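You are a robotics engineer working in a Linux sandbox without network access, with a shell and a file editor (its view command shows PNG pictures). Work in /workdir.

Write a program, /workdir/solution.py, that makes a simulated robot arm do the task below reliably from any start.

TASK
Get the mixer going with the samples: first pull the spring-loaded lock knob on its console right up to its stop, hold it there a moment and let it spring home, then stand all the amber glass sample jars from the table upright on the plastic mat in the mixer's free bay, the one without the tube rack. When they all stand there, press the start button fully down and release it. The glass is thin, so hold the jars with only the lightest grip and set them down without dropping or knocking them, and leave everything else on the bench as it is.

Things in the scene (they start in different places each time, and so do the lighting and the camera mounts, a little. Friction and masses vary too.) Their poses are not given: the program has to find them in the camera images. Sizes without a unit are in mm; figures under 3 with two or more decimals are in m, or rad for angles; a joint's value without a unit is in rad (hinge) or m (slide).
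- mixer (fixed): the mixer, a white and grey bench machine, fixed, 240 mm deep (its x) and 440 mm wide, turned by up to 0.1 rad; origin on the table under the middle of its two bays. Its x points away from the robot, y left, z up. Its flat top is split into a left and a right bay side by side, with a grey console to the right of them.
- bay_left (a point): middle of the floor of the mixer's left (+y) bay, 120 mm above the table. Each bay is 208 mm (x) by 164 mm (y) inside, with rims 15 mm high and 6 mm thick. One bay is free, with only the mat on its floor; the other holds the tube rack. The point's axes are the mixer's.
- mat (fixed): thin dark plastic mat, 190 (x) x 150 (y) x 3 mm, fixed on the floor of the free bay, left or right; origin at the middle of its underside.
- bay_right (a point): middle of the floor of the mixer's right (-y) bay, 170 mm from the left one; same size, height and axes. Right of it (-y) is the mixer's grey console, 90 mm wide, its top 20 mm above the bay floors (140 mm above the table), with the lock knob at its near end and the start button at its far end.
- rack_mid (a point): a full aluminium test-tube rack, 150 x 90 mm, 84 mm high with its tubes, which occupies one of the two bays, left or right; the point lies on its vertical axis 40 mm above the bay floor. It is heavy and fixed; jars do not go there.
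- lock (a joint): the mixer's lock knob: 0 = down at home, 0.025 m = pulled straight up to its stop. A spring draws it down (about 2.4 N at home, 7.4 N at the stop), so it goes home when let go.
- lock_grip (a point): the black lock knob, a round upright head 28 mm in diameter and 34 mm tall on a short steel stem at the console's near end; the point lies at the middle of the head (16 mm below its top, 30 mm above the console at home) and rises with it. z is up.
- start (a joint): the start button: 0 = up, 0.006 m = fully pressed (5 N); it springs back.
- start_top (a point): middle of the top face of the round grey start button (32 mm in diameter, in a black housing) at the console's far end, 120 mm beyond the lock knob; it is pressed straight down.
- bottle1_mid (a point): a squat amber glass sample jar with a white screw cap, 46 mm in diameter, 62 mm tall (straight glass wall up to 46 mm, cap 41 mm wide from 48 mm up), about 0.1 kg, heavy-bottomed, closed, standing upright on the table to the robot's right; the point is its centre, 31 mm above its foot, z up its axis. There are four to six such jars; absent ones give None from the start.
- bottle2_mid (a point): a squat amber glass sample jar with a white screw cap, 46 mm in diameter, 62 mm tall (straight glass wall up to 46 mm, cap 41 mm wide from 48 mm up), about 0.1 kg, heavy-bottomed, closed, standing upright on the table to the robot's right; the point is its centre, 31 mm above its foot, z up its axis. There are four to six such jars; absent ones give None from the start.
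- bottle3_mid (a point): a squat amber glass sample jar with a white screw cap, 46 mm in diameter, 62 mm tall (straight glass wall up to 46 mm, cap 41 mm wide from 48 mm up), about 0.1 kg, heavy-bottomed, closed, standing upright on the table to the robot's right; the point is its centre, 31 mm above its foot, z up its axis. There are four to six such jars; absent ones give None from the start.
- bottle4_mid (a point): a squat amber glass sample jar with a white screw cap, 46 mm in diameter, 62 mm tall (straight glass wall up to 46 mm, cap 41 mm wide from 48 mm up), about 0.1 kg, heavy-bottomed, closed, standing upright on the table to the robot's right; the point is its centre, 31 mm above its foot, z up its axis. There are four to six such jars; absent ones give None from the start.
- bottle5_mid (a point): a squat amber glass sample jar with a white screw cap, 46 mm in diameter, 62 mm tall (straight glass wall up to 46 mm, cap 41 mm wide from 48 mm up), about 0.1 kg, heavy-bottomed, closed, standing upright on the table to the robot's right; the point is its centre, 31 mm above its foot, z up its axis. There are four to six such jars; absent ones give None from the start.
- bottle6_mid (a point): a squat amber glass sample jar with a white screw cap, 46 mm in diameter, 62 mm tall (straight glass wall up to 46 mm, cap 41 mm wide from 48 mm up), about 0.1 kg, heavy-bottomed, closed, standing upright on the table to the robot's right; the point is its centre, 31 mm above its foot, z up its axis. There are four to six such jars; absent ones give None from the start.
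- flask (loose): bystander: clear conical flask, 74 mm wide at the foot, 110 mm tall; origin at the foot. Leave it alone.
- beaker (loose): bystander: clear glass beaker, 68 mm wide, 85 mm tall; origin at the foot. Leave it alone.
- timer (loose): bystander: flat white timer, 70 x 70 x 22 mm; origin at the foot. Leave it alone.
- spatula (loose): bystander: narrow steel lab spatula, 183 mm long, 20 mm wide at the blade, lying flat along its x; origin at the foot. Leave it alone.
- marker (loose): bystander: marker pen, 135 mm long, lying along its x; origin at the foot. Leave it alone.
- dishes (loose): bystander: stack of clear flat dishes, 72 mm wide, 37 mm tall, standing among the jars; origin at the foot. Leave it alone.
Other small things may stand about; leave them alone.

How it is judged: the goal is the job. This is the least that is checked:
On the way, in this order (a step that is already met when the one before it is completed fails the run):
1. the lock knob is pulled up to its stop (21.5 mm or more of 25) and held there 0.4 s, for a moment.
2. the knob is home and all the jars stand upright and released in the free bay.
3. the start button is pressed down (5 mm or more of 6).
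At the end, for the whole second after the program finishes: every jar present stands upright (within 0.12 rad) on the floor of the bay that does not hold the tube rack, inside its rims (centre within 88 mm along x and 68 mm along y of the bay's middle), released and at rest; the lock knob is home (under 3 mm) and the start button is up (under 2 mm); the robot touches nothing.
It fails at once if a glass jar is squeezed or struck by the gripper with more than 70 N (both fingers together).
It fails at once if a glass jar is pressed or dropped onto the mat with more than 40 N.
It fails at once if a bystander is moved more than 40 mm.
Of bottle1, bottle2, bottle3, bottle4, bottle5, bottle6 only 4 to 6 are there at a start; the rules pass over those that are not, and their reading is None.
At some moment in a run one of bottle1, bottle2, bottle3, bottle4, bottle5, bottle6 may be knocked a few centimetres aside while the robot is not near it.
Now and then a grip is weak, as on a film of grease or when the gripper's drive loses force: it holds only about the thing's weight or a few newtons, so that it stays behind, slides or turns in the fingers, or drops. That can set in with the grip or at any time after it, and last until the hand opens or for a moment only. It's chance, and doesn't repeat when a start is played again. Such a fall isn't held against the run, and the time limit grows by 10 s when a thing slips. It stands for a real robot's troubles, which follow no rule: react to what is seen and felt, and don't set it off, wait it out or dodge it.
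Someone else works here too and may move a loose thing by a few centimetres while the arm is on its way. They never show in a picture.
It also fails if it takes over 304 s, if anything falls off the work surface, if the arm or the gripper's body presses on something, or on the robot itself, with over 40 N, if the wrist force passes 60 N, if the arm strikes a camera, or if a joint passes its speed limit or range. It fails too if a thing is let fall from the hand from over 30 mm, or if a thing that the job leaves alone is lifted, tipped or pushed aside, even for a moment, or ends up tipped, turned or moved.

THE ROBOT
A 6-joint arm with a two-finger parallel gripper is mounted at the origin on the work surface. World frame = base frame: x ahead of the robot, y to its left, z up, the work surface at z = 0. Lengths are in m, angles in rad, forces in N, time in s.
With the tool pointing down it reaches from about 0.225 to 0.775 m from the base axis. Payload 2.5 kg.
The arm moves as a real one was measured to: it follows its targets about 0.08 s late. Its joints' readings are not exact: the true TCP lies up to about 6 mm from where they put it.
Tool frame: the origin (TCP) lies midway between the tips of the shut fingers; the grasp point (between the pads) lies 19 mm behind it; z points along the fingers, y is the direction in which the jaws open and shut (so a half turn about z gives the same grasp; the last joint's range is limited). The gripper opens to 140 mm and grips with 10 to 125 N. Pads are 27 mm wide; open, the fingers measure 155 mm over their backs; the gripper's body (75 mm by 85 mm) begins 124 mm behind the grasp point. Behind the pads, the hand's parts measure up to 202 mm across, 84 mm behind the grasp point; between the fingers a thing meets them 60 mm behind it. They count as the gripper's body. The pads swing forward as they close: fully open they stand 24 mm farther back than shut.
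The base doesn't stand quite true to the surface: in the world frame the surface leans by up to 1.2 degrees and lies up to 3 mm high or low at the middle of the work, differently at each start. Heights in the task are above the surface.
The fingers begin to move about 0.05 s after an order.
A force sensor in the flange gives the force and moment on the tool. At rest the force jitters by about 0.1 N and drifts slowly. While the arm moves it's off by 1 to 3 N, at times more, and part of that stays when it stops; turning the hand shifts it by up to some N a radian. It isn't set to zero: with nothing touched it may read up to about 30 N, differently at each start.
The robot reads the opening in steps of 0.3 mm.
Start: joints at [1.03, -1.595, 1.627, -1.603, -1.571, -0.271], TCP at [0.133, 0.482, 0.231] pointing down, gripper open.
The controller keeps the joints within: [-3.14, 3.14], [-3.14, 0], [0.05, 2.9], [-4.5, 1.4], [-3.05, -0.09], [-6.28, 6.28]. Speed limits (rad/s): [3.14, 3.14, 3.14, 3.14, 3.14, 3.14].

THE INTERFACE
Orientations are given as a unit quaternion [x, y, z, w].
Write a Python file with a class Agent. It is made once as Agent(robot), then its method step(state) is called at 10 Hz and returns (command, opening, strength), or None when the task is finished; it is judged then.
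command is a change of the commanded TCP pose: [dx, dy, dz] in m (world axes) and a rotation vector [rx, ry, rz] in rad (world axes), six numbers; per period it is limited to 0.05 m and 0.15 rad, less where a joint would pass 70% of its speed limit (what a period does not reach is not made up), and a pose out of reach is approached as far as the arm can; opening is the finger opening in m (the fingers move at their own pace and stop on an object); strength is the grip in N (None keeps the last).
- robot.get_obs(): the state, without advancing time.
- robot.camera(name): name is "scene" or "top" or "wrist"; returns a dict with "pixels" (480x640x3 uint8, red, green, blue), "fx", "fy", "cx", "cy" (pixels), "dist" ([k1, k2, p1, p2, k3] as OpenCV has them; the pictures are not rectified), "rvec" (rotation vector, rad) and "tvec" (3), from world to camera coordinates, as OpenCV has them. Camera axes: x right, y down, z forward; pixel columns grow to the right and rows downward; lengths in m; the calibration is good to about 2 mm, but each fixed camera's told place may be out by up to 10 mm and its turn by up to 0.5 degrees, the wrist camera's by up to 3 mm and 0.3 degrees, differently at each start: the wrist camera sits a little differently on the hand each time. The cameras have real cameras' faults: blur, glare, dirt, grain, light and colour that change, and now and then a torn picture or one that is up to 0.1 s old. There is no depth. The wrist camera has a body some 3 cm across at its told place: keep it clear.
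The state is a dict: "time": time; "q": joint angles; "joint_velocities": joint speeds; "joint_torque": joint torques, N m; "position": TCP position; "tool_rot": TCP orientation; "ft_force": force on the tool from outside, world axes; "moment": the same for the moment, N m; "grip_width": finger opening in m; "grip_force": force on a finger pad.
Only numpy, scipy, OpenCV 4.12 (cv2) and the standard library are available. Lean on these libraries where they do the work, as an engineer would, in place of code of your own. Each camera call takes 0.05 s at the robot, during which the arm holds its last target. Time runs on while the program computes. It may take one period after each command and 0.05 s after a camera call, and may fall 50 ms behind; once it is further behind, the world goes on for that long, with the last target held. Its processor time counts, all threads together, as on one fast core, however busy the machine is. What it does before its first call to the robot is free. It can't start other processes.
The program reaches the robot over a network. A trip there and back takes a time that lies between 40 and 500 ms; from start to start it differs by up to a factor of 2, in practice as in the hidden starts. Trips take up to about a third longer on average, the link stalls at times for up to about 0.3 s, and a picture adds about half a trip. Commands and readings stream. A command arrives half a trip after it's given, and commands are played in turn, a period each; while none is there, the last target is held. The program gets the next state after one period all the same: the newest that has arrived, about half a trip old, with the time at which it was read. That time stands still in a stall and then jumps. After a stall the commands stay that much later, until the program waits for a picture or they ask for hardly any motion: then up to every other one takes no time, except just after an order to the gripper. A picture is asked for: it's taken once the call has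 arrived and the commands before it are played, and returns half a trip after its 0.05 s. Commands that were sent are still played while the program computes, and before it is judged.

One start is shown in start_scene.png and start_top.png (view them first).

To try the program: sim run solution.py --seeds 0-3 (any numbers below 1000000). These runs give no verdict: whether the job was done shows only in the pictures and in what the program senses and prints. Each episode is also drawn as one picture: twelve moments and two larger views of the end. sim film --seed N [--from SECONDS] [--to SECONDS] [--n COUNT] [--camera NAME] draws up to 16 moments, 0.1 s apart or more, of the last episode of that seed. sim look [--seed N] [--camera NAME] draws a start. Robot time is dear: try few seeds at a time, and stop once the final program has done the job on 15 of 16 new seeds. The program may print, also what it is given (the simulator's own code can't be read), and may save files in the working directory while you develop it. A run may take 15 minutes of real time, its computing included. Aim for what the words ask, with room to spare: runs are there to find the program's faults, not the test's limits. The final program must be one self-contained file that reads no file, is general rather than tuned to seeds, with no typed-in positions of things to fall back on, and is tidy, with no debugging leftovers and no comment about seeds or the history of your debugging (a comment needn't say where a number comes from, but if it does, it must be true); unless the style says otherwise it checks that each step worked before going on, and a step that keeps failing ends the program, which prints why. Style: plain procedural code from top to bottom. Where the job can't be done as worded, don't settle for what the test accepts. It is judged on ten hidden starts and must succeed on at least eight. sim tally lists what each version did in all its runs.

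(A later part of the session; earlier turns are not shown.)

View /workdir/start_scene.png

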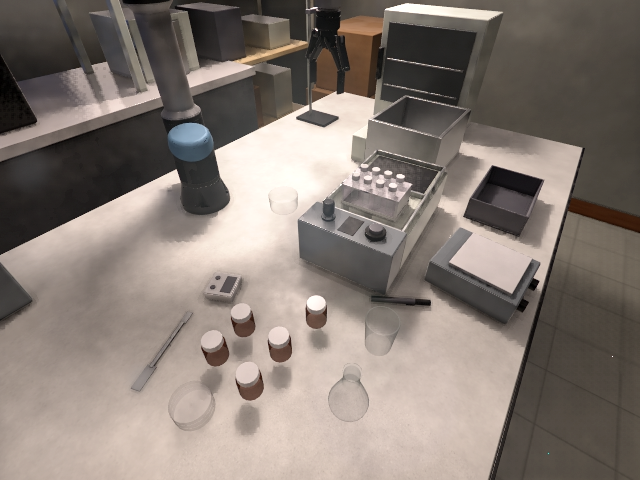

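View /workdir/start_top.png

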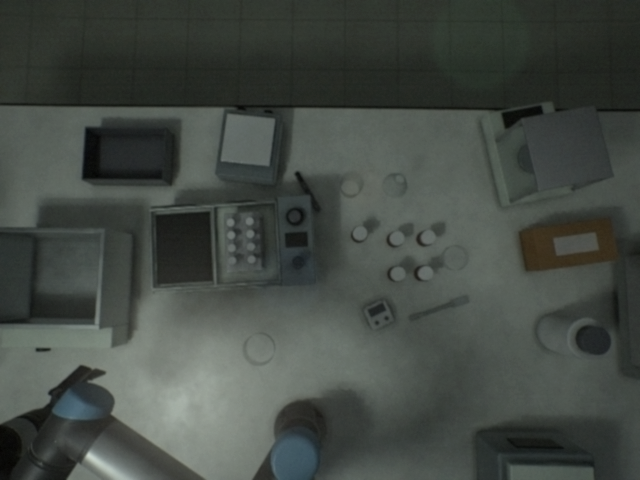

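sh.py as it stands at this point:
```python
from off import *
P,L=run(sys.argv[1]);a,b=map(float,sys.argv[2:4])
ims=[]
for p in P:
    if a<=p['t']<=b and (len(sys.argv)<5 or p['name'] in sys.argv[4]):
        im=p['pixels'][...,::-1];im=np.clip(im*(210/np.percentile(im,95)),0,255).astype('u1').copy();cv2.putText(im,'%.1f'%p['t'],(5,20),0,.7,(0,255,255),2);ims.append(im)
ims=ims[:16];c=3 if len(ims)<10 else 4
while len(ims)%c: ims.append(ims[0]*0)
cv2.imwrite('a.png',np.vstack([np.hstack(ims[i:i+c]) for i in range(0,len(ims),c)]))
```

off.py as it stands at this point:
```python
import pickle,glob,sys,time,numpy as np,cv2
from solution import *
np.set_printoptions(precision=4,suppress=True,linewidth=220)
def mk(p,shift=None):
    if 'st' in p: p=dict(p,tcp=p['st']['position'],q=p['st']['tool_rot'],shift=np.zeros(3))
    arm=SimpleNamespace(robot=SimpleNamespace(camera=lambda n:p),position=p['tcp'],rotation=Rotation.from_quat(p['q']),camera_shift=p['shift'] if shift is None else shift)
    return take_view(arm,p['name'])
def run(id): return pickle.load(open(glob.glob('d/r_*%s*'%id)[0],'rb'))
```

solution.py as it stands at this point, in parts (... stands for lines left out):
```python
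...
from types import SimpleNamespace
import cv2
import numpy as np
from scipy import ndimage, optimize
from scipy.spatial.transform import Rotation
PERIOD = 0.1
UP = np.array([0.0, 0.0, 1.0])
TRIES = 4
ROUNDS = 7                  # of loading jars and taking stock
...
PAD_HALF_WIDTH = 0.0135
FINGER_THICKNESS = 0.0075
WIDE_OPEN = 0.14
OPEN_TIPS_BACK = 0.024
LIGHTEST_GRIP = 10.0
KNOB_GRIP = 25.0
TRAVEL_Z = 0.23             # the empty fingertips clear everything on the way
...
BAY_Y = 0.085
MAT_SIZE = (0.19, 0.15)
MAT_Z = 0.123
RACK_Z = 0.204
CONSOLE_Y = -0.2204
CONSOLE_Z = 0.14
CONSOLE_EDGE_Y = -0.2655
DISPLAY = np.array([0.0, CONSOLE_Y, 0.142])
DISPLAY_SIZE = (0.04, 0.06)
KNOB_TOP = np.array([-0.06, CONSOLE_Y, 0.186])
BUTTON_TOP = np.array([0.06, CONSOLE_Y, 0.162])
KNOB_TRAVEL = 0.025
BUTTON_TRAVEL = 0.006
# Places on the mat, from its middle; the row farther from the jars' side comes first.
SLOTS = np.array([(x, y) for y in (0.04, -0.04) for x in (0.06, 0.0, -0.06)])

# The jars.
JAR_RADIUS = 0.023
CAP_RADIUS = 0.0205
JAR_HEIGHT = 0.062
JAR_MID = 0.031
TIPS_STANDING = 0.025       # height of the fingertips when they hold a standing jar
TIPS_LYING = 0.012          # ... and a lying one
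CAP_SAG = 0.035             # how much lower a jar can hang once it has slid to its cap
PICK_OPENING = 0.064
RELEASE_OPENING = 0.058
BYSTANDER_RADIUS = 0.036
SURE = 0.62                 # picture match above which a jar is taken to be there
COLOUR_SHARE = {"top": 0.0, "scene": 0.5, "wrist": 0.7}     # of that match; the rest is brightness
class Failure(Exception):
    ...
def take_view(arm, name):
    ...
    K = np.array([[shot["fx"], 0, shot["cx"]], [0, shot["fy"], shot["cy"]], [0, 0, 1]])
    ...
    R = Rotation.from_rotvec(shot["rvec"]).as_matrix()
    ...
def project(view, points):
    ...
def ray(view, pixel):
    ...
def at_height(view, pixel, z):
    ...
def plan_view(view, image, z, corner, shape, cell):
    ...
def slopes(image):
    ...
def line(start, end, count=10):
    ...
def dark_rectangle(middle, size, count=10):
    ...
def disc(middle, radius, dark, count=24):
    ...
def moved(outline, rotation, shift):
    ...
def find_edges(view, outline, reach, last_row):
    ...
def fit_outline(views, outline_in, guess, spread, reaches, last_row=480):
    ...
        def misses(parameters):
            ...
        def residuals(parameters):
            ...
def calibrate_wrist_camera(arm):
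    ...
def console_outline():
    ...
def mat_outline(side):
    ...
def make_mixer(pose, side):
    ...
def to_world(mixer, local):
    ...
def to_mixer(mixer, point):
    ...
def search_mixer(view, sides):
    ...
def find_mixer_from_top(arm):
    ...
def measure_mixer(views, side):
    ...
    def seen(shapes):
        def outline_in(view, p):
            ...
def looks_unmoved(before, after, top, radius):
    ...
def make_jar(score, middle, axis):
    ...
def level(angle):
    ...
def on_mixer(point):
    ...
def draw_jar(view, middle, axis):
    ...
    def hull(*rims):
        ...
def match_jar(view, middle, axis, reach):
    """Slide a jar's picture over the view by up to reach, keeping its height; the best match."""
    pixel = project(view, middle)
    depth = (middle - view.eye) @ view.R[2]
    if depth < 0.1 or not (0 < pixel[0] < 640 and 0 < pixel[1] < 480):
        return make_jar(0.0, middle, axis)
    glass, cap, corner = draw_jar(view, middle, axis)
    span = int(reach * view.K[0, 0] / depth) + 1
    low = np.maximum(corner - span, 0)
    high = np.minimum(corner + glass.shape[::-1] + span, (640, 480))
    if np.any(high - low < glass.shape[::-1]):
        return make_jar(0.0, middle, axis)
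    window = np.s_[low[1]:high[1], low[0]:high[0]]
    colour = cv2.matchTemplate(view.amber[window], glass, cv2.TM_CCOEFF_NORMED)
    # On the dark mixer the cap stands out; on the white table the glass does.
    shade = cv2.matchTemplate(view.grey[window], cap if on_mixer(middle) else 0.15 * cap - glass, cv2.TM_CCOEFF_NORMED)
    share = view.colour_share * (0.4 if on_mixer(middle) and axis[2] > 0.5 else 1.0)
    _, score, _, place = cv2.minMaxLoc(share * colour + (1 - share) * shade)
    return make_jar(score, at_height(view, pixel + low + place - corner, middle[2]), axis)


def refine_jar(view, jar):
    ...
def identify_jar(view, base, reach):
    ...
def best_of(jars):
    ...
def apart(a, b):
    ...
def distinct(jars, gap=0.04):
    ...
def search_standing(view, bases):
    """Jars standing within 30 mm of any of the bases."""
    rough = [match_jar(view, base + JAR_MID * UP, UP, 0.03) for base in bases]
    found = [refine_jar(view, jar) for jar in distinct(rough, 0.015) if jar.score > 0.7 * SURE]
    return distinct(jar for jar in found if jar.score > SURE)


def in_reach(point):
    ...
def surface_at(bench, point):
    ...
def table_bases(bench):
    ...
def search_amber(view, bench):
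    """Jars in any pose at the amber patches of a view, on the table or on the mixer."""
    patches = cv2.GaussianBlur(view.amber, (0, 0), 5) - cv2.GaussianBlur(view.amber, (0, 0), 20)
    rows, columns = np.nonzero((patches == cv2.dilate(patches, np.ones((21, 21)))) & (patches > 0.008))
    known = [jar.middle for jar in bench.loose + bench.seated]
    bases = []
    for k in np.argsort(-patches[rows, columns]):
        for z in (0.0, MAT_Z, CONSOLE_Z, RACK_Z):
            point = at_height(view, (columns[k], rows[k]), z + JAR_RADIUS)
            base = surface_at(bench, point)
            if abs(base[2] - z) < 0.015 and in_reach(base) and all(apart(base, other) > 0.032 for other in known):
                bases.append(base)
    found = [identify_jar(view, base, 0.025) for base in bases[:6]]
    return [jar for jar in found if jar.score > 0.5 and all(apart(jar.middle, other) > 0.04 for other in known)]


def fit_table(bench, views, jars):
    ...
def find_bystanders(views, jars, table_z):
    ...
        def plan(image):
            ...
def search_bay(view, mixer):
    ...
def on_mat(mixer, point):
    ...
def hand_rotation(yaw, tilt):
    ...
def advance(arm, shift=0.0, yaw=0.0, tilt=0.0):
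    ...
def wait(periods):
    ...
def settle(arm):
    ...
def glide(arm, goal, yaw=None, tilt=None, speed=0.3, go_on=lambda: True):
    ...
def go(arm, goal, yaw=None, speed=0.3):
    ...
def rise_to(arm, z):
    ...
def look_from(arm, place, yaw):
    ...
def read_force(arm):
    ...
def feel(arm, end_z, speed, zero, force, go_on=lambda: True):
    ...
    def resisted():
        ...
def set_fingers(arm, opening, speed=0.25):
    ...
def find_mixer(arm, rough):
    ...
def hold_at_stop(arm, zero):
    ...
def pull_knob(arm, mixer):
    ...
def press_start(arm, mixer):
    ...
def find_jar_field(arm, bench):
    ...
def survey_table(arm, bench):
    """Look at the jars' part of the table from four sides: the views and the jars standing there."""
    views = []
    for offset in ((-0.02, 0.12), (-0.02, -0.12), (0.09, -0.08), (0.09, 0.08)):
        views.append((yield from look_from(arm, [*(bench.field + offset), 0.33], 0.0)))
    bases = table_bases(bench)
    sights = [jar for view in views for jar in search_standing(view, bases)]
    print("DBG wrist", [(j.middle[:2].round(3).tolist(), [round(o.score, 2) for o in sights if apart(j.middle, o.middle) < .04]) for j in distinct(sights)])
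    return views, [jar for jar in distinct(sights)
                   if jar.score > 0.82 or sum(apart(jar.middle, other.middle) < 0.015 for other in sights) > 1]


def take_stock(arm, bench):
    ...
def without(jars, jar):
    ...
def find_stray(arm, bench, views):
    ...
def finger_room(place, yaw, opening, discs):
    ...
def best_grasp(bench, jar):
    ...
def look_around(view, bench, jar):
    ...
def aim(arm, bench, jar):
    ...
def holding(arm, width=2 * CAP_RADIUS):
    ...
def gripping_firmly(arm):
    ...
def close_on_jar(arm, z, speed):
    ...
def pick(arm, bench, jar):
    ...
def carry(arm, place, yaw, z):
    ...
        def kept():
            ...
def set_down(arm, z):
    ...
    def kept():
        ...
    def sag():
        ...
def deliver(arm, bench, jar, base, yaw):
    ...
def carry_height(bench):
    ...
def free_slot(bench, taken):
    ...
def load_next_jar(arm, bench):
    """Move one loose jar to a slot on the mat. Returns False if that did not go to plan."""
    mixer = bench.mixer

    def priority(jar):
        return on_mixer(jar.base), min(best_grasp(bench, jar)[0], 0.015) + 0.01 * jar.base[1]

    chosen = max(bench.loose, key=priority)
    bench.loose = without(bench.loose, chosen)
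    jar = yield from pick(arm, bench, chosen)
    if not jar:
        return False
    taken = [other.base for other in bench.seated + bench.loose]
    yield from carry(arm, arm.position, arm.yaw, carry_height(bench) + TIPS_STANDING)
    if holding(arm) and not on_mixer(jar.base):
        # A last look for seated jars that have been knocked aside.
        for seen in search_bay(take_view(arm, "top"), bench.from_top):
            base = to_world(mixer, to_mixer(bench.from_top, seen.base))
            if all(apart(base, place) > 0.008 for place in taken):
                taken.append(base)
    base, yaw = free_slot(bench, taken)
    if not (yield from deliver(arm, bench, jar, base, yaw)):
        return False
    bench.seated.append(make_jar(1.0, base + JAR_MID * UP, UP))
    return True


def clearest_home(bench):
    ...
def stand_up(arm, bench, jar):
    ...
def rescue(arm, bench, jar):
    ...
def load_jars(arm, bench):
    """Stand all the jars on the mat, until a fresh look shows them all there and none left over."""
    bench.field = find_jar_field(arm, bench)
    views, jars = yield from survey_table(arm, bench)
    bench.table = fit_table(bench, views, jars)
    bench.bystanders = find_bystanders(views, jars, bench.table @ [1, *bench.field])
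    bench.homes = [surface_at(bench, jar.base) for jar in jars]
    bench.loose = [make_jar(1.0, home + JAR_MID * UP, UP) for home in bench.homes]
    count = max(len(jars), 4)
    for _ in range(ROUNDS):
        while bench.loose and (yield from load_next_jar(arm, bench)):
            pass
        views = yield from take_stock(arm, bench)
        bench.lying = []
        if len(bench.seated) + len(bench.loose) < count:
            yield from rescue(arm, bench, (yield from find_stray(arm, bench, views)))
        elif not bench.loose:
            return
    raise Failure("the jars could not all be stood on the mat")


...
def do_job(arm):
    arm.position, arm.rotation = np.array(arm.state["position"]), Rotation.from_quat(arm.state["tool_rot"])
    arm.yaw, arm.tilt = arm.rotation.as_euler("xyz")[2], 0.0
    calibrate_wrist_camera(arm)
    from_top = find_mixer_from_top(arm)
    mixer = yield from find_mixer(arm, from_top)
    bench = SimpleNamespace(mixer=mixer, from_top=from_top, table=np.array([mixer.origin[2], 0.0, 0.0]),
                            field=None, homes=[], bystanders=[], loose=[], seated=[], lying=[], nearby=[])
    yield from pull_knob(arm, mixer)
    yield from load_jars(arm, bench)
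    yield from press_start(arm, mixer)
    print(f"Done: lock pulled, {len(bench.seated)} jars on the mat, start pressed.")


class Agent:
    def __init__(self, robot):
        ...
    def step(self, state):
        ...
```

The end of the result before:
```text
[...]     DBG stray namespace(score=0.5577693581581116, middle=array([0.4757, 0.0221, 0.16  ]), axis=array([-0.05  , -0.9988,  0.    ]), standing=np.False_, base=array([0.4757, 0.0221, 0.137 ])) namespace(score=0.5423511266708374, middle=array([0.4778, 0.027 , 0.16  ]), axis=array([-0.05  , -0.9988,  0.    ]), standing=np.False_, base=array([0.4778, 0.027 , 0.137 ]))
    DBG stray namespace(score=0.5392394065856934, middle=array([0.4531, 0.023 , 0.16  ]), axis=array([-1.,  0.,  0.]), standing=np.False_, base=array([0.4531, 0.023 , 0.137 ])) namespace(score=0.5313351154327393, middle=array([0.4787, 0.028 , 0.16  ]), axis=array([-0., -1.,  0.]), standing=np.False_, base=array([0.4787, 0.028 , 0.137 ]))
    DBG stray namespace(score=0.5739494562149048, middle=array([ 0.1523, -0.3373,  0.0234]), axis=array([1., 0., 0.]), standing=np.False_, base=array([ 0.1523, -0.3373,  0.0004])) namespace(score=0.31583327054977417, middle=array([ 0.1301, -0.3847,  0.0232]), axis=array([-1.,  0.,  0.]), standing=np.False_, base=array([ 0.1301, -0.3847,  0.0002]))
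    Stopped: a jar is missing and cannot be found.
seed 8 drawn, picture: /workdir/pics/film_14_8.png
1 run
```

```bash
cd /workdir; sim film --seed 8 --from 51.8 --to 55 --n 12 --camera scene; python3 sh.py 983844 17 22; cp a.png b.png; python3 sh.py 983844 53 70
```

View /workdir/b.png

View /workdir/a.png

View /workdir/pics/part_2_8.png

```text
picture: /workdir/pics/part_2_8.png
```

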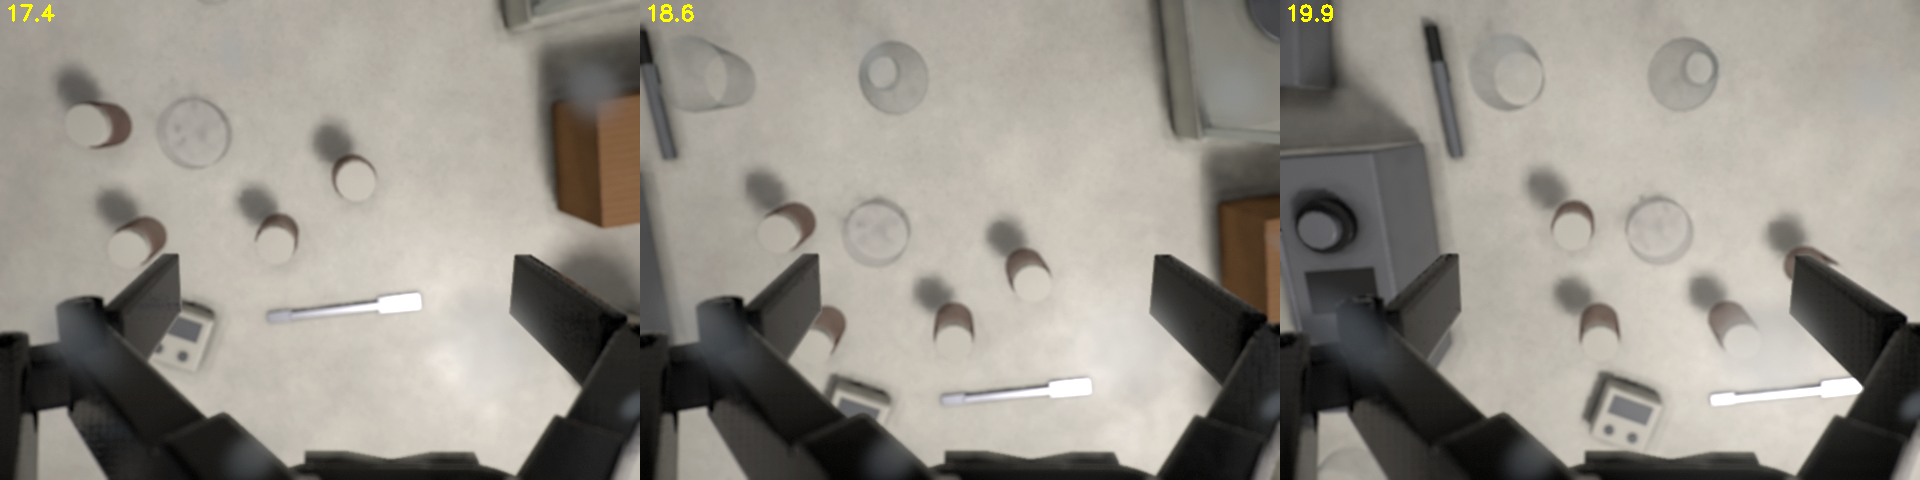

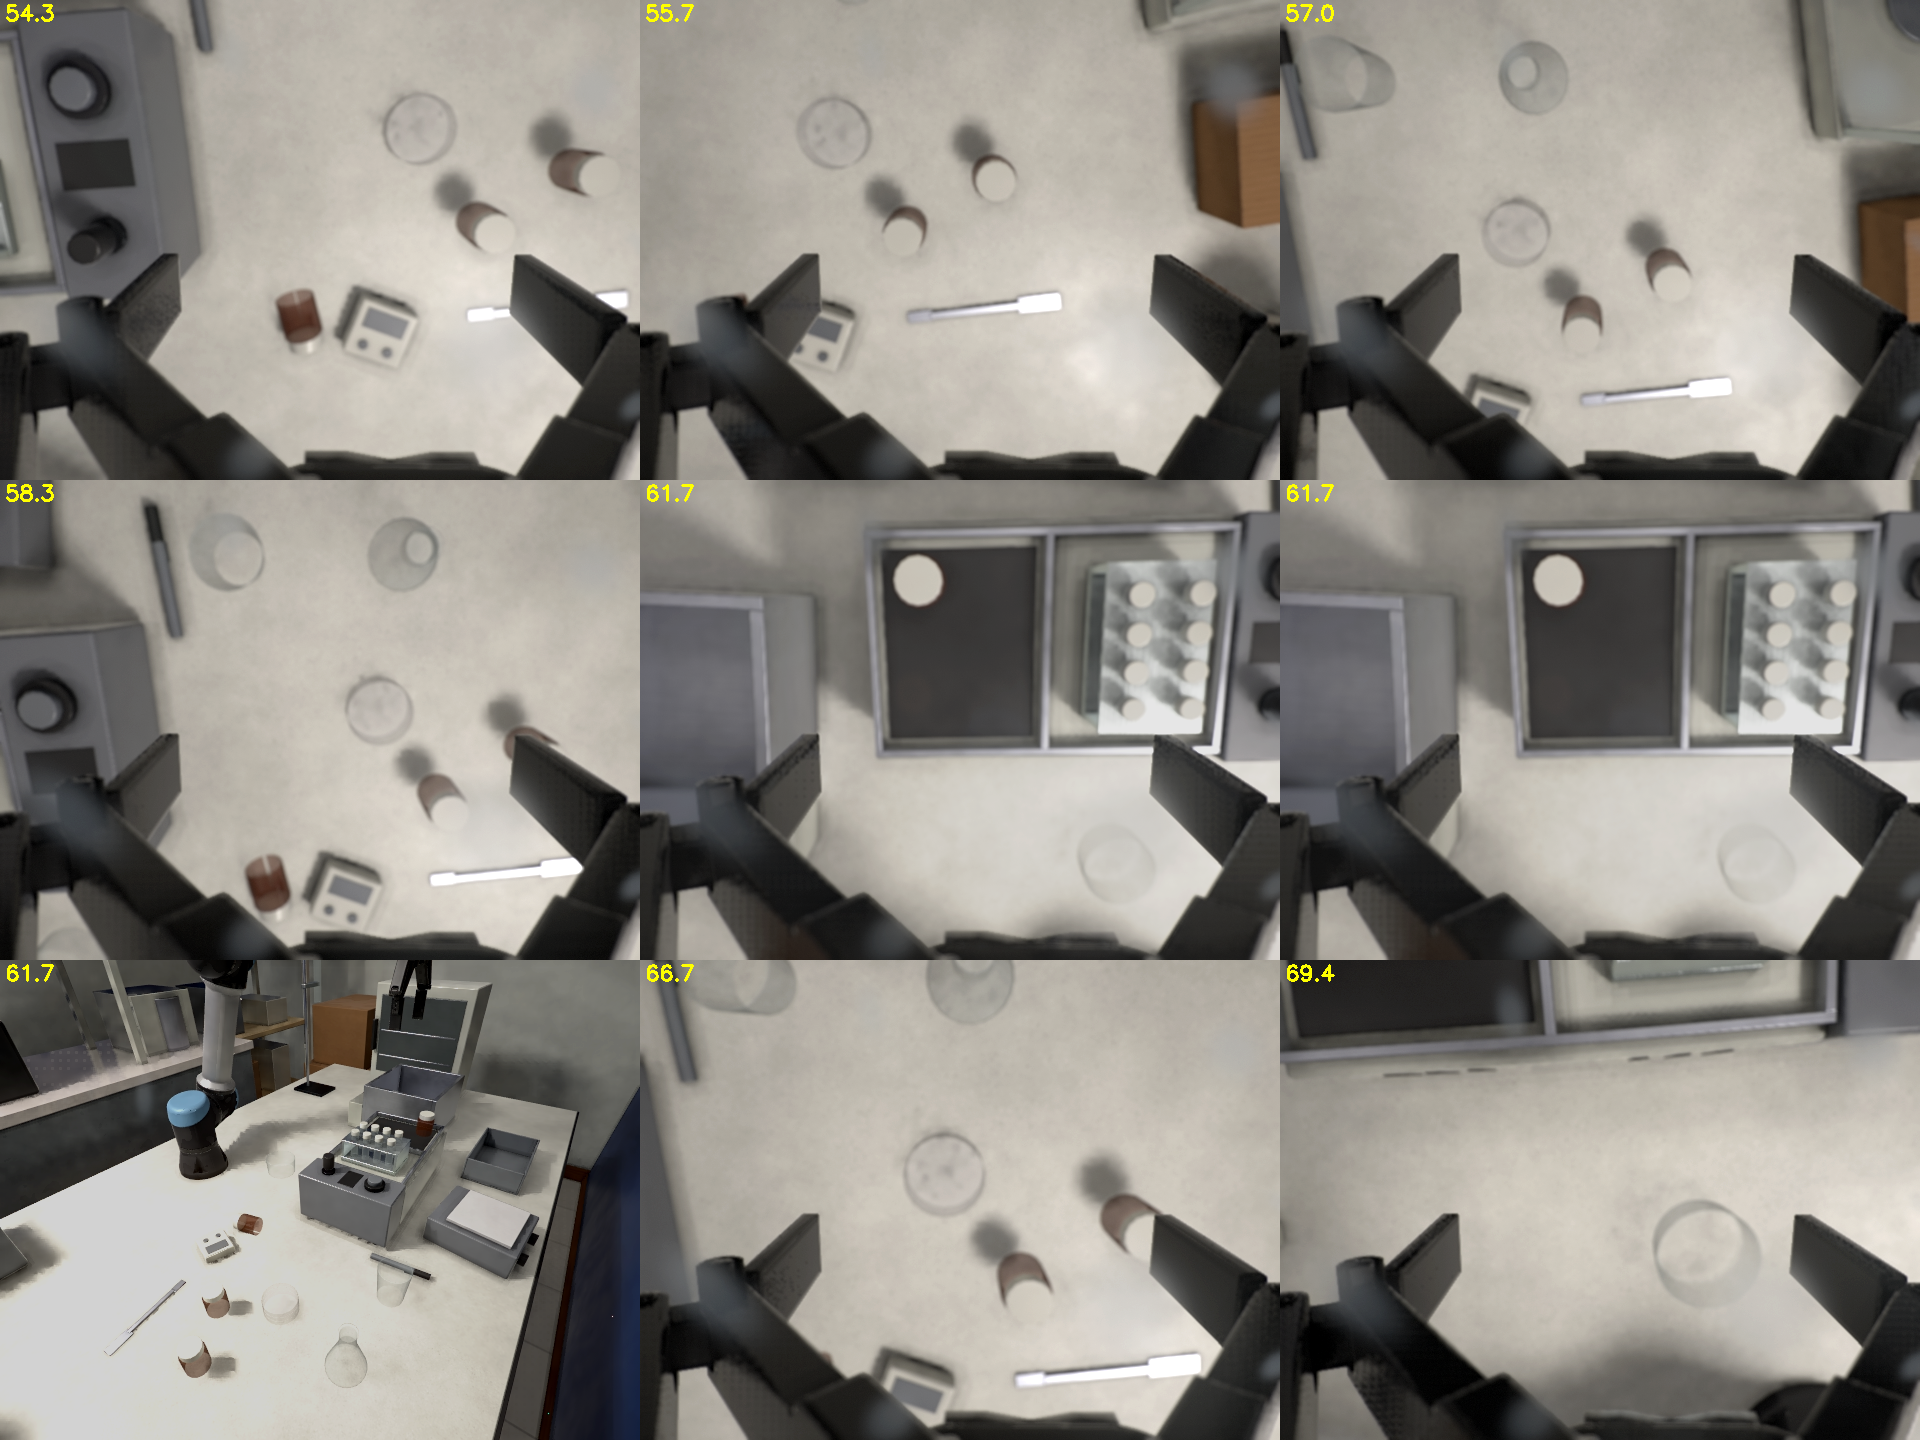

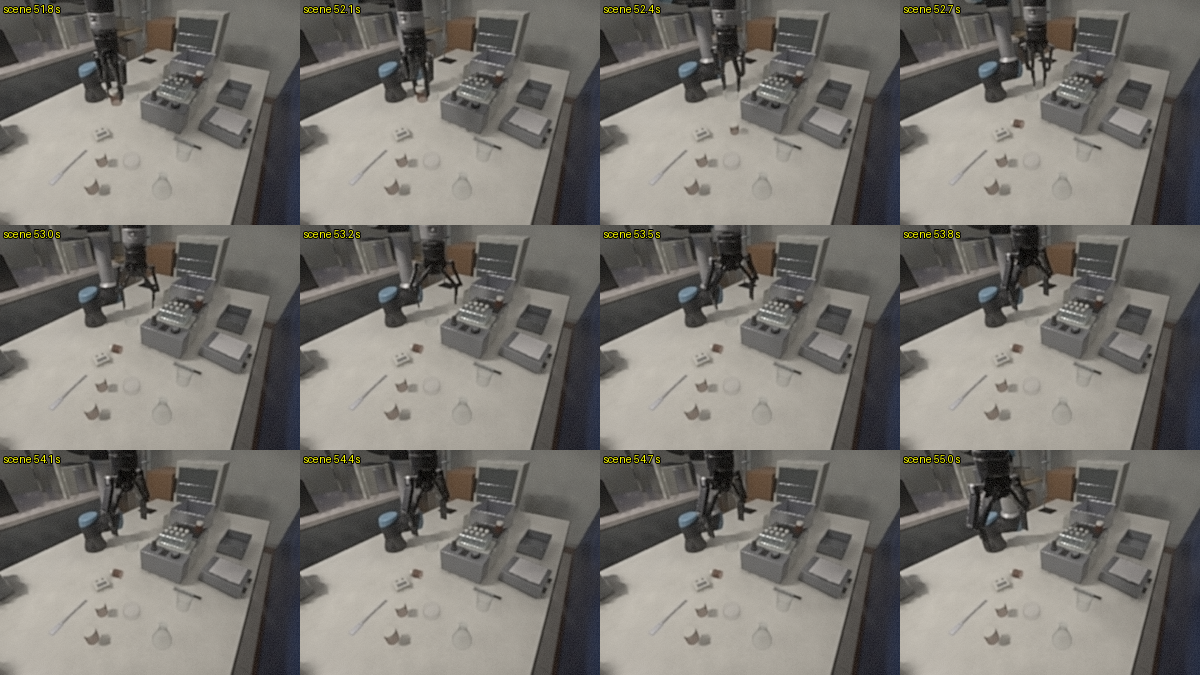

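```bash
cd /workdir; cat > an12.py <<'E'
from off import *
for id,t0,pose,side in(('983844',53,[0.5202,0.2481,-0.0025,0.0026,0.0003,0.0543],1),('450206',148,[0.5237,0.2246,0.0019,0.005,0.0043,0.0114],1),('9726',100,[0.5206,0.2373,-0.0008,0.0014,0.0105,0.086],-1)):
  P,L=run(id);print(id)
  bench=SimpleNamespace(mixer=make_mixer(pose,side),table=np.zeros(3),loose=[],seated=[])
  for p in P:
    if p['t']>t0 and p['name']!='top':
        v=mk(p);o=[]
        for j in distinct(search_amber(v,bench)):
            g,c,k=draw_jar(v,j.middle,j.axis);w=np.s_[k[1]:k[1]+g.shape[0],k[0]:k[0]+g.shape[1]]
            if v.amber[w].shape!=g.shape: continue
            a=np.average(v.amber[w],weights=g)-np.average(v.amber[w],weights=1-g)
            o.append('%s %.2f a%.3f g%.2f %s'%('S' if j.standing else 'L',j.score,a,np.average(v.grey[w],weights=g),j.middle.round(2)))
        print(round(p['t'],1),p['name'],' | '.join(o))
E
python3 an12.py
```

```text
983844
54.3 wrist L 0.93 a0.127 g0.45 [ 0.34 -0.14  0.02] | S 0.93 a0.059 g0.51 [ 0.51 -0.44  0.03] | S 0.91 a0.056 g0.58 [ 0.45 -0.34  0.03] | L 0.59 a0.015 g0.28 [0.48 0.01 0.16]
55.7 wrist S 0.91 a0.051 g0.53 [ 0.45 -0.34  0.03] | S 0.89 a0.038 g0.58 [ 0.5  -0.44  0.03] | L 0.51 a0.034 g1.11 [ 0.4  -0.49  0.02]
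57.0 wrist S 0.92 a0.058 g0.55 [ 0.45 -0.34  0.03] | S 0.92 a0.055 g0.56 [ 0.51 -0.44  0.03]
58.3 wrist S 0.88 a0.059 g0.64 [ 0.45 -0.34  0.03] | L 0.87 a0.119 g0.39 [ 0.36 -0.14  0.02] | L 0.58 a0.020 g0.46 [ 0.52 -0.41  0.02]
61.7 wrist 
61.7 wrist 
61.7 scene L 0.94 a0.175 g0.48 [ 0.34 -0.14  0.02] | S 0.90 a0.128 g0.57 [ 0.45 -0.34  0.03] | S 0.88 a0.117 g0.54 [ 0.51 -0.43  0.03] | S 0.83 a0.137 g0.16 [0.58 0.36 0.15] | L 0.71 a0.023 g0.93 [ 0.6  -0.29  0.02] | L 0.64 a0.039 g0.72 [ 0.38 -0.27  0.02]
66.7 wrist S 0.93 a0.060 g0.56 [ 0.45 -0.34  0.03] | S 0.75 a0.064 g0.55 [ 0.51 -0.44  0.03]
69.4 wrist 
71.8 wrist L 0.97 a0.141 g0.35 [ 0.35 -0.14  0.02] | S 0.88 a0.045 g0.53 [ 0.45 -0.34  0.03]
73.9 wrist L 0.81 a0.027 g0.78 [ 0.34 -0.14  0.02]
75.5 wrist L 0.90 a0.121 g0.42 [ 0.35 -0.12  0.02] | L 0.56 a0.014 g0.36 [0.48 0.03 0.16]
76.9 wrist L 0.80 a0.082 g0.57 [ 0.35 -0.12  0.02]
78.7 wrist 
80.2 wrist 
81.8 wrist S 0.97 a0.100 g0.41 [0.57 0.38 0.15] | L 0.65 a0.030 g1.05 [0.38 0.17 0.02] | L 0.59 a0.024 g0.54 [0.57 0.2  0.22]
83.9 wrist 
85.4 wrist S 0.92 a0.103 g0.31 [0.57 0.38 0.15]
86.9 wrist L 0.82 a0.019 g0.25 [0.39 0.02 0.02] | L 0.82 a0.089 g0.53 [ 0.35 -0.13  0.02] | L 0.60 a0.022 g0.37 [0.58 0.15 0.22] | L 0.55 a0.020 g0.35 [0.55 0.19 0.14]
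88.9 wrist L 0.92 a0.117 g0.41 [ 0.35 -0.13  0.02]
90.6 wrist S 0.93 a0.098 g0.28 [0.57 0.38 0.15] | L 0.57 a0.026 g0.52 [ 0.33 -0.12  0.02] | L 0.51 a0.021 g0.80 [0.4  0.08 0.02]
92.0 wrist L 0.85 a0.084 g0.57 [ 0.35 -0.12  0.02]
93.6 wrist L 0.97 a0.138 g0.36 [ 0.35 -0.14  0.02] | S 0.91 a0.057 g0.46 [ 0.51 -0.44  0.03] | S 0.91 a0.050 g0.51 [ 0.45 -0.34  0.03] | L 0.54 a0.012 g0.26 [0.45 0.02 0.16]
95.4 wrist L 0.88 a0.105 g0.52 [ 0.34 -0.14  0.02]
97.8 wrist L 0.95 a0.126 g0.34 [ 0.35 -0.14  0.02] | S 0.91 a0.054 g0.54 [ 0.45 -0.34  0.03]
99.9 wrist 
450206
150.6 wrist L 0.61 a0.011 g0.33 [ 0.38 -0.42  0.02] | L 0.53 a0.013 g0.27 [ 0.59 -0.    0.16] | L 0.50 a0.008 g0.43 [0.38 0.15 0.02]
152.0 wrist L 0.77 a0.028 g0.17 [ 0.33 -0.15  0.02] | L 0.52 a0.011 g0.32 [ 0.29 -0.08  0.02]
153.1 wrist L 0.58 a0.011 g0.45 [ 0.47 -0.21  0.02]
154.4 wrist L 0.66 a0.014 g0.35 [ 0.48 -0.44  0.02]
157.5 wrist S 0.95 a0.063 g0.35 [0.47 0.27 0.16] | S 0.93 a0.056 g0.38 [0.59 0.27 0.16] | S 0.86 a0.032 g0.53 [0.46 0.35 0.16]
157.5 wrist S 0.95 a0.060 g0.35 [0.47 0.27 0.16] | S 0.95 a0.051 g0.32 [0.53 0.27 0.16] | S 0.93 a0.057 g0.39 [0.59 0.27 0.16]
159.8 wrist L 0.62 a0.024 g0.30 [0.3  0.01 0.02] | L 0.61 a0.022 g0.60 [0.53 0.08 0.15]
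168.2 wrist L 0.66 a0.029 g0.31 [0.3  0.01 0.02] | L 0.60 a0.021 g0.60 [0.53 0.08 0.15] | L 0.59 a0.023 g0.34 [0.4  0.01 0.16]
9726
100.5 wrist S 0.88 a0.094 g0.58 [ 0.45 -0.25  0.03]
102.2 wrist S 0.88 a0.098 g0.55 [ 0.45 -0.25  0.03]
114.3 wrist S 0.94 a0.070 g0.26 [0.47 0.19 0.15] | S 0.94 a0.063 g0.29 [0.54 0.11 0.15] | S 0.94 a0.064 g0.34 [0.6  0.12 0.15] | S 0.92 a0.065 g0.27 [0.48 0.11 0.15] | L 0.73 a0.047 g0.37 [ 0.4  -0.11  0.02]
115.7 wrist S 0.97 a0.085 g0.28 [0.59 0.12 0.15] | S 0.92 a0.079 g0.25 [0.53 0.11 0.15] | S 0.86 a0.087 g0.22 [0.52 0.19 0.15] | S 0.64 a0.066 g0.21 [0.58 0.19 0.15] | S 0.61 a0.077 g0.21 [0.4  0.24 0.03] | S 0.56 a0.092 g0.21 [0.46 0.19 0.15]
```

```bash
cd /workdir; python3 - <<'E'
s=open('solution.py').read()
def rep(a,b):
    global s
    assert s.count(a)==1,(a,s.count(a))
    s=s.replace(a,b)
rep('''    return make_jar(score, at_height(''','''    if axis[2] < 0.5:
        # A lying jar is a plain blob that many things resemble, so it must be plainly amber too.
        amber = view.amber[window][place[1]:, place[0]:][:glass.shape[0], :glass.shape[1]]
        score *= np.clip((np.average(amber, weights=glass) - np.average(amber, weights=1 - glass)) / 0.065, 0, 1)
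    return make_jar(score, at_height(''')
rep('''    return distinct(jar for jar in found if jar.score > SURE)
''','''    return [jar for jar in distinct(found) if jar.score > SURE
            and (jar.score > 0.85 or identify_jar(view, jar.base, 0.02).standing)]
''')
rep('''    """Look at the jars' part of the table from four sides: the views and the jars standing there."""
''','''    """Look at the jars' part of the table from four sides. Returns the views and the jars standing there."""
''')
rep('''    sights = [jar for view in views for jar in search_standing(view, bases)]
''','''    per_view = [search_standing(view, bases) for view in views]
    sights = sum(per_view, [])
''')
rep('''    return views, [jar for jar in distinct(sights)
                   if jar.score > 0.82 or sum(apart(jar.middle, other.middle) < 0.015 for other in sights) > 1]
''','''    jars = [jar for jar in distinct(sights)
            if jar.score > 0.82 or sum(apart(jar.middle, other.middle) < 0.015 for other in sights) > 1]
    # A jar that is moved meanwhile shows up in two places, so the count comes from a single view.
    in_one_view = max(sum(any(apart(seen.middle, jar.middle) < 0.015 for jar in jars) for seen in found) for found in per_view)
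    bench.count = max(bench.count, in_one_view)
    return views, jars
''')
rep('''    count = max(len(jars), 4)
''','')
rep("len(bench.loose) < count","len(bench.loose) < bench.count")
rep("field=None, homes","field=None, count=FEWEST_JARS, homes")
rep('''JAR_RADIUS = 0.023
''','''FEWEST_JARS = 4
JAR_RADIUS = 0.023
''')
rep('''    taken = [other.base for other in bench.seated + bench.loose]
''','''    bench.count = max(bench.count, len(bench.seated) + len(bench.lying) + 1)
    taken = [other.base for other in bench.seated + bench.loose]
''')
rep("patches > 0.008","patches > 0.015")
rep("if jar.score > 0.5 and all(apart(jar.middle, other) > 0.04","if jar.score > 0.55 and all(apart(jar.middle, other) > 0.04")
open('solution.py','w').write(s)
E
python3 an12.py | grep -c L; python3 an12.py | tail -12
(cat solution.py tail.py sab.py; echo "TRIG=lambda p:p[1]>-.17 and p[2]>.2") > dev.py;  sim run dev.py --seeds 8
```

```text
12
152.0 wrist 
153.1 wrist 
154.4 wrist 
157.5 wrist S 0.95 a0.063 g0.35 [0.47 0.27 0.16] | S 0.93 a0.056 g0.38 [0.59 0.27 0.16] | S 0.86 a0.032 g0.53 [0.46 0.35 0.16]
157.5 wrist S 0.95 a0.060 g0.35 [0.47 0.27 0.16] | S 0.95 a0.051 g0.32 [0.53 0.27 0.16] | S 0.93 a0.057 g0.39 [0.59 0.27 0.16]
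159.8 wrist 
168.2 wrist 
9726
100.5 wrist S 0.88 a0.094 g0.58 [ 0.45 -0.25  0.03]
102.2 wrist S 0.88 a0.098 g0.55 [ 0.45 -0.25  0.03]
114.3 wrist S 0.94 a0.070 g0.26 [0.47 0.19 0.15] | S 0.94 a0.063 g0.29 [0.54 0.11 0.15] | S 0.94 a0.064 g0.34 [0.6  0.12 0.15] | S 0.92 a0.065 g0.27 [0.48 0.11 0.15]
115.7 wrist S 0.97 a0.085 g0.28 [0.59 0.12 0.15] | S 0.92 a0.079 g0.25 [0.53 0.11 0.15] | S 0.86 a0.087 g0.22 [0.52 0.19 0.15] | S 0.64 a0.066 g0.21 [0.58 0.19 0.15] | S 0.61 a0.077 g0.21 [0.4  0.24 0.03] | S 0.56 a0.092 g0.21 [0.46 0.19 0.15]
seed 8: ran (93.73 s, 4.92 s of it while the program computed)
  peaks (forces smoothed over 0.04 s; joint_speed as a share of its limit): {'wrist_N': 25.65, 'joint_speed': 0.59}; upsets: ['bottle5 knocked at 16.1 s', 'bottle2 was moved 16 mm at 45.8 s']
  printed:
    ID 983844
    DBG mixer 0.8312844848632812 [ 0.5203  0.2481 -0.0024  0.0028  0.0002  0.0542  0.0103  0.0023 -0.0174] [148  89  86]
    DBG knob True 0.025820101574035553 -22.00758377605928
    DBG unmoved 0.9996020197868347 (10, 10)
    DBG scene [(0.92, [0.565, -0.17]), (0.89, [0.438, -0.349]), (0.89, [0.506, -0.434]), (0.77, [0.431, -0.265]), (0.72, [0.61, -0.137])]
    DBG wrist [([0.558, -0.17], [0.82, 0.93, 0.9, 0.93]), ([0.51, -0.439], [0.93, 0.88, 0.92]), ([0.435, -0.201], [0.85, 0.72, 0.93]), ([0.436, -0.355], [0.86, 0.91, 0.92, 0.83]), ([0.433, -0.27], [0.92])]
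    DBG heights [[0.5203, 0.2481, -0.0024], [0.5609, -0.1706, -0.0021], [0.508, -0.4365, 0.0037], [0.4337, -0.201, -0.0018], [0.4401, -0.3536, 0.0006]]
    DBG bystanders [(0.6, [0.719, -0.289]), (0.51, [0.552, -0.266]), (0.44, [0.72, -0.101]), (0.39, [0.329, -0.232]), (0.29, [0.698, -0.629]), (0.25, [0.701, -0.002]), (0.25, [0.621, -0.649])]
    DBG around [(0.9, [4.0, 2.0, 0.0])]
    DBG hover 25.4 0.88 [-0.6 -0.   0. ] [0. 0. 1.] [ 0.044 -1.571]
    DBG mat []
    DBG placed 40.3 True 0.3 0.045314 9.1
    DBG around [(0.89, [1.0, 4.0, 0.0])]
    DBG hover 46.3 0.88 [-0.6 -0.   0. ] [0. 0. 1.] [ 0.03  -1.571]
    DBG mat [(0.85, [65.0, 37.0])]
    SABOTAGE 52.05 [ 0.4399 -0.1653  0.2514]
    A jar slipped out of the fingers.
    DBG wrist [([0.511, -0.437], [0.93, 0.89, 0.92]), ([0.446, -0.341], [0.91, 0.9, 0.92, 0.88]), ([0.288, -0.138], [0.67])]
    DBG mat [(0.96, [62.0, 42.0])]
    DBG mat [(0.96, [62.0, 42.0])]
    DBG stray namespace(score=np.float32(0.8816663), middle=array([ 0.3176, -0.1264,  0.0216]), axis=array([-0.8118,  0.584 ,  0.    ]), standing=np.False_, base=array([ 0.3176, -0.1264, -0.0014])) namespace(score=0.4787929356098175, middle=array([ 0.3323, -0.1383,  0.0295]), axis=array([0., 0., 1.]), standing=np.True_, base=array([ 0.3323, -0.1383, -0.0015]))
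    DBG stray namespace(score=0.6978001594543457, middle=array([ 0.5776, -0.2684,  0.0308]), axis=array([0., 0., 1.]), standing=np.True_, base=array([ 0.5776, -0.2684, -0.0002])) namespace(score=0.2660585045814514, middle=array([ 0.5707, -0.2641,  0.0308]), axis=array([0., 0., 1.]), standing=np.True_, base=array([ 0.5707, -0.2641, -0.0002]))
    DBG stray namespace(score=0.5688669681549072, middle=array([0.3362, 0.2339, 0.0268]), axis=array([0., 0., 1.]), standing=np.True_, base=array([ 0.3362,  0.2339, -0.0042])) namespace(score=0.25222477316856384, middle=array([0.3177, 0.2063, 0.0266]), axis=array([0., 0., 1.]), standing=np.True_, base=array([ 0.3177,  0.2063, -0.0044]))
    DBG stray namespace(score=0.5677940845489502, middle=array([ 0.3158, -0.177 ,  0.0298]), axis=array([0., 0., 1.]), standing=np.True_, base=array([ 0.3158, -0.177 , -0.0012])) namespace(score=0.39302632212638855, middle=array([ 0.3313, -0.1398,  0.03  ]), axis=array([0., 0., 1.]), standing=np.True_, base=array([ 0.3313, -0.1398, -0.001 ]))
    DBG stray namespace(score=np.float32(0.7060968), middle=array([ 0.3551, -0.1335,  0.0218]), axis=array([0.931, 0.365, 0.   ]), standing=np.False_, base=array([ 0.3551, -0.1335, -0.0012])) namespace(score=0.3773562014102936, middle=array([ 0.3323, -0.139 ,  0.0296]), axis=array([0., 0., 1.]), standing=np.True_, base=array([ 0.3323, -0.139 , -0.0014]))
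    DBG stray namespace(score=0.5948563814163208, middle=array([ 0.2971, -0.1153,  0.0295]), axis=array([0., 0., 1.]), standing=np.True_, base=array([ 0.2971, -0.1153, -0.0015])) namespace(score=0.4804808497428894, middle=array([ 0.332 , -0.138 ,  0.0294]), axis=array([0., 0., 1.]), standing=np.True_, base=array([ 0.332 , -0.138 , -0.0016]))
    DBG stray namespace(score=np.float32(0.8456937), middle=array([ 0.319 , -0.1289,  0.0215]), axis=array([-0.5427,  0.84  ,  0.    ]), standing=np.False_, base=array([ 0.319 , -0.1289, -0.0015])) namespace(score=0.4751936197280884, middle=array([ 0.332 , -0.1382,  0.0296]), axis=array([0., 0., 1.]), standing=np.True_, base=array([ 0.332 , -0.1382, -0.0014]))
    Stopped: a jar is missing and cannot be found.
seed 8 drawn, picture: /workdir/pics/film_15_8.png
1 run
```

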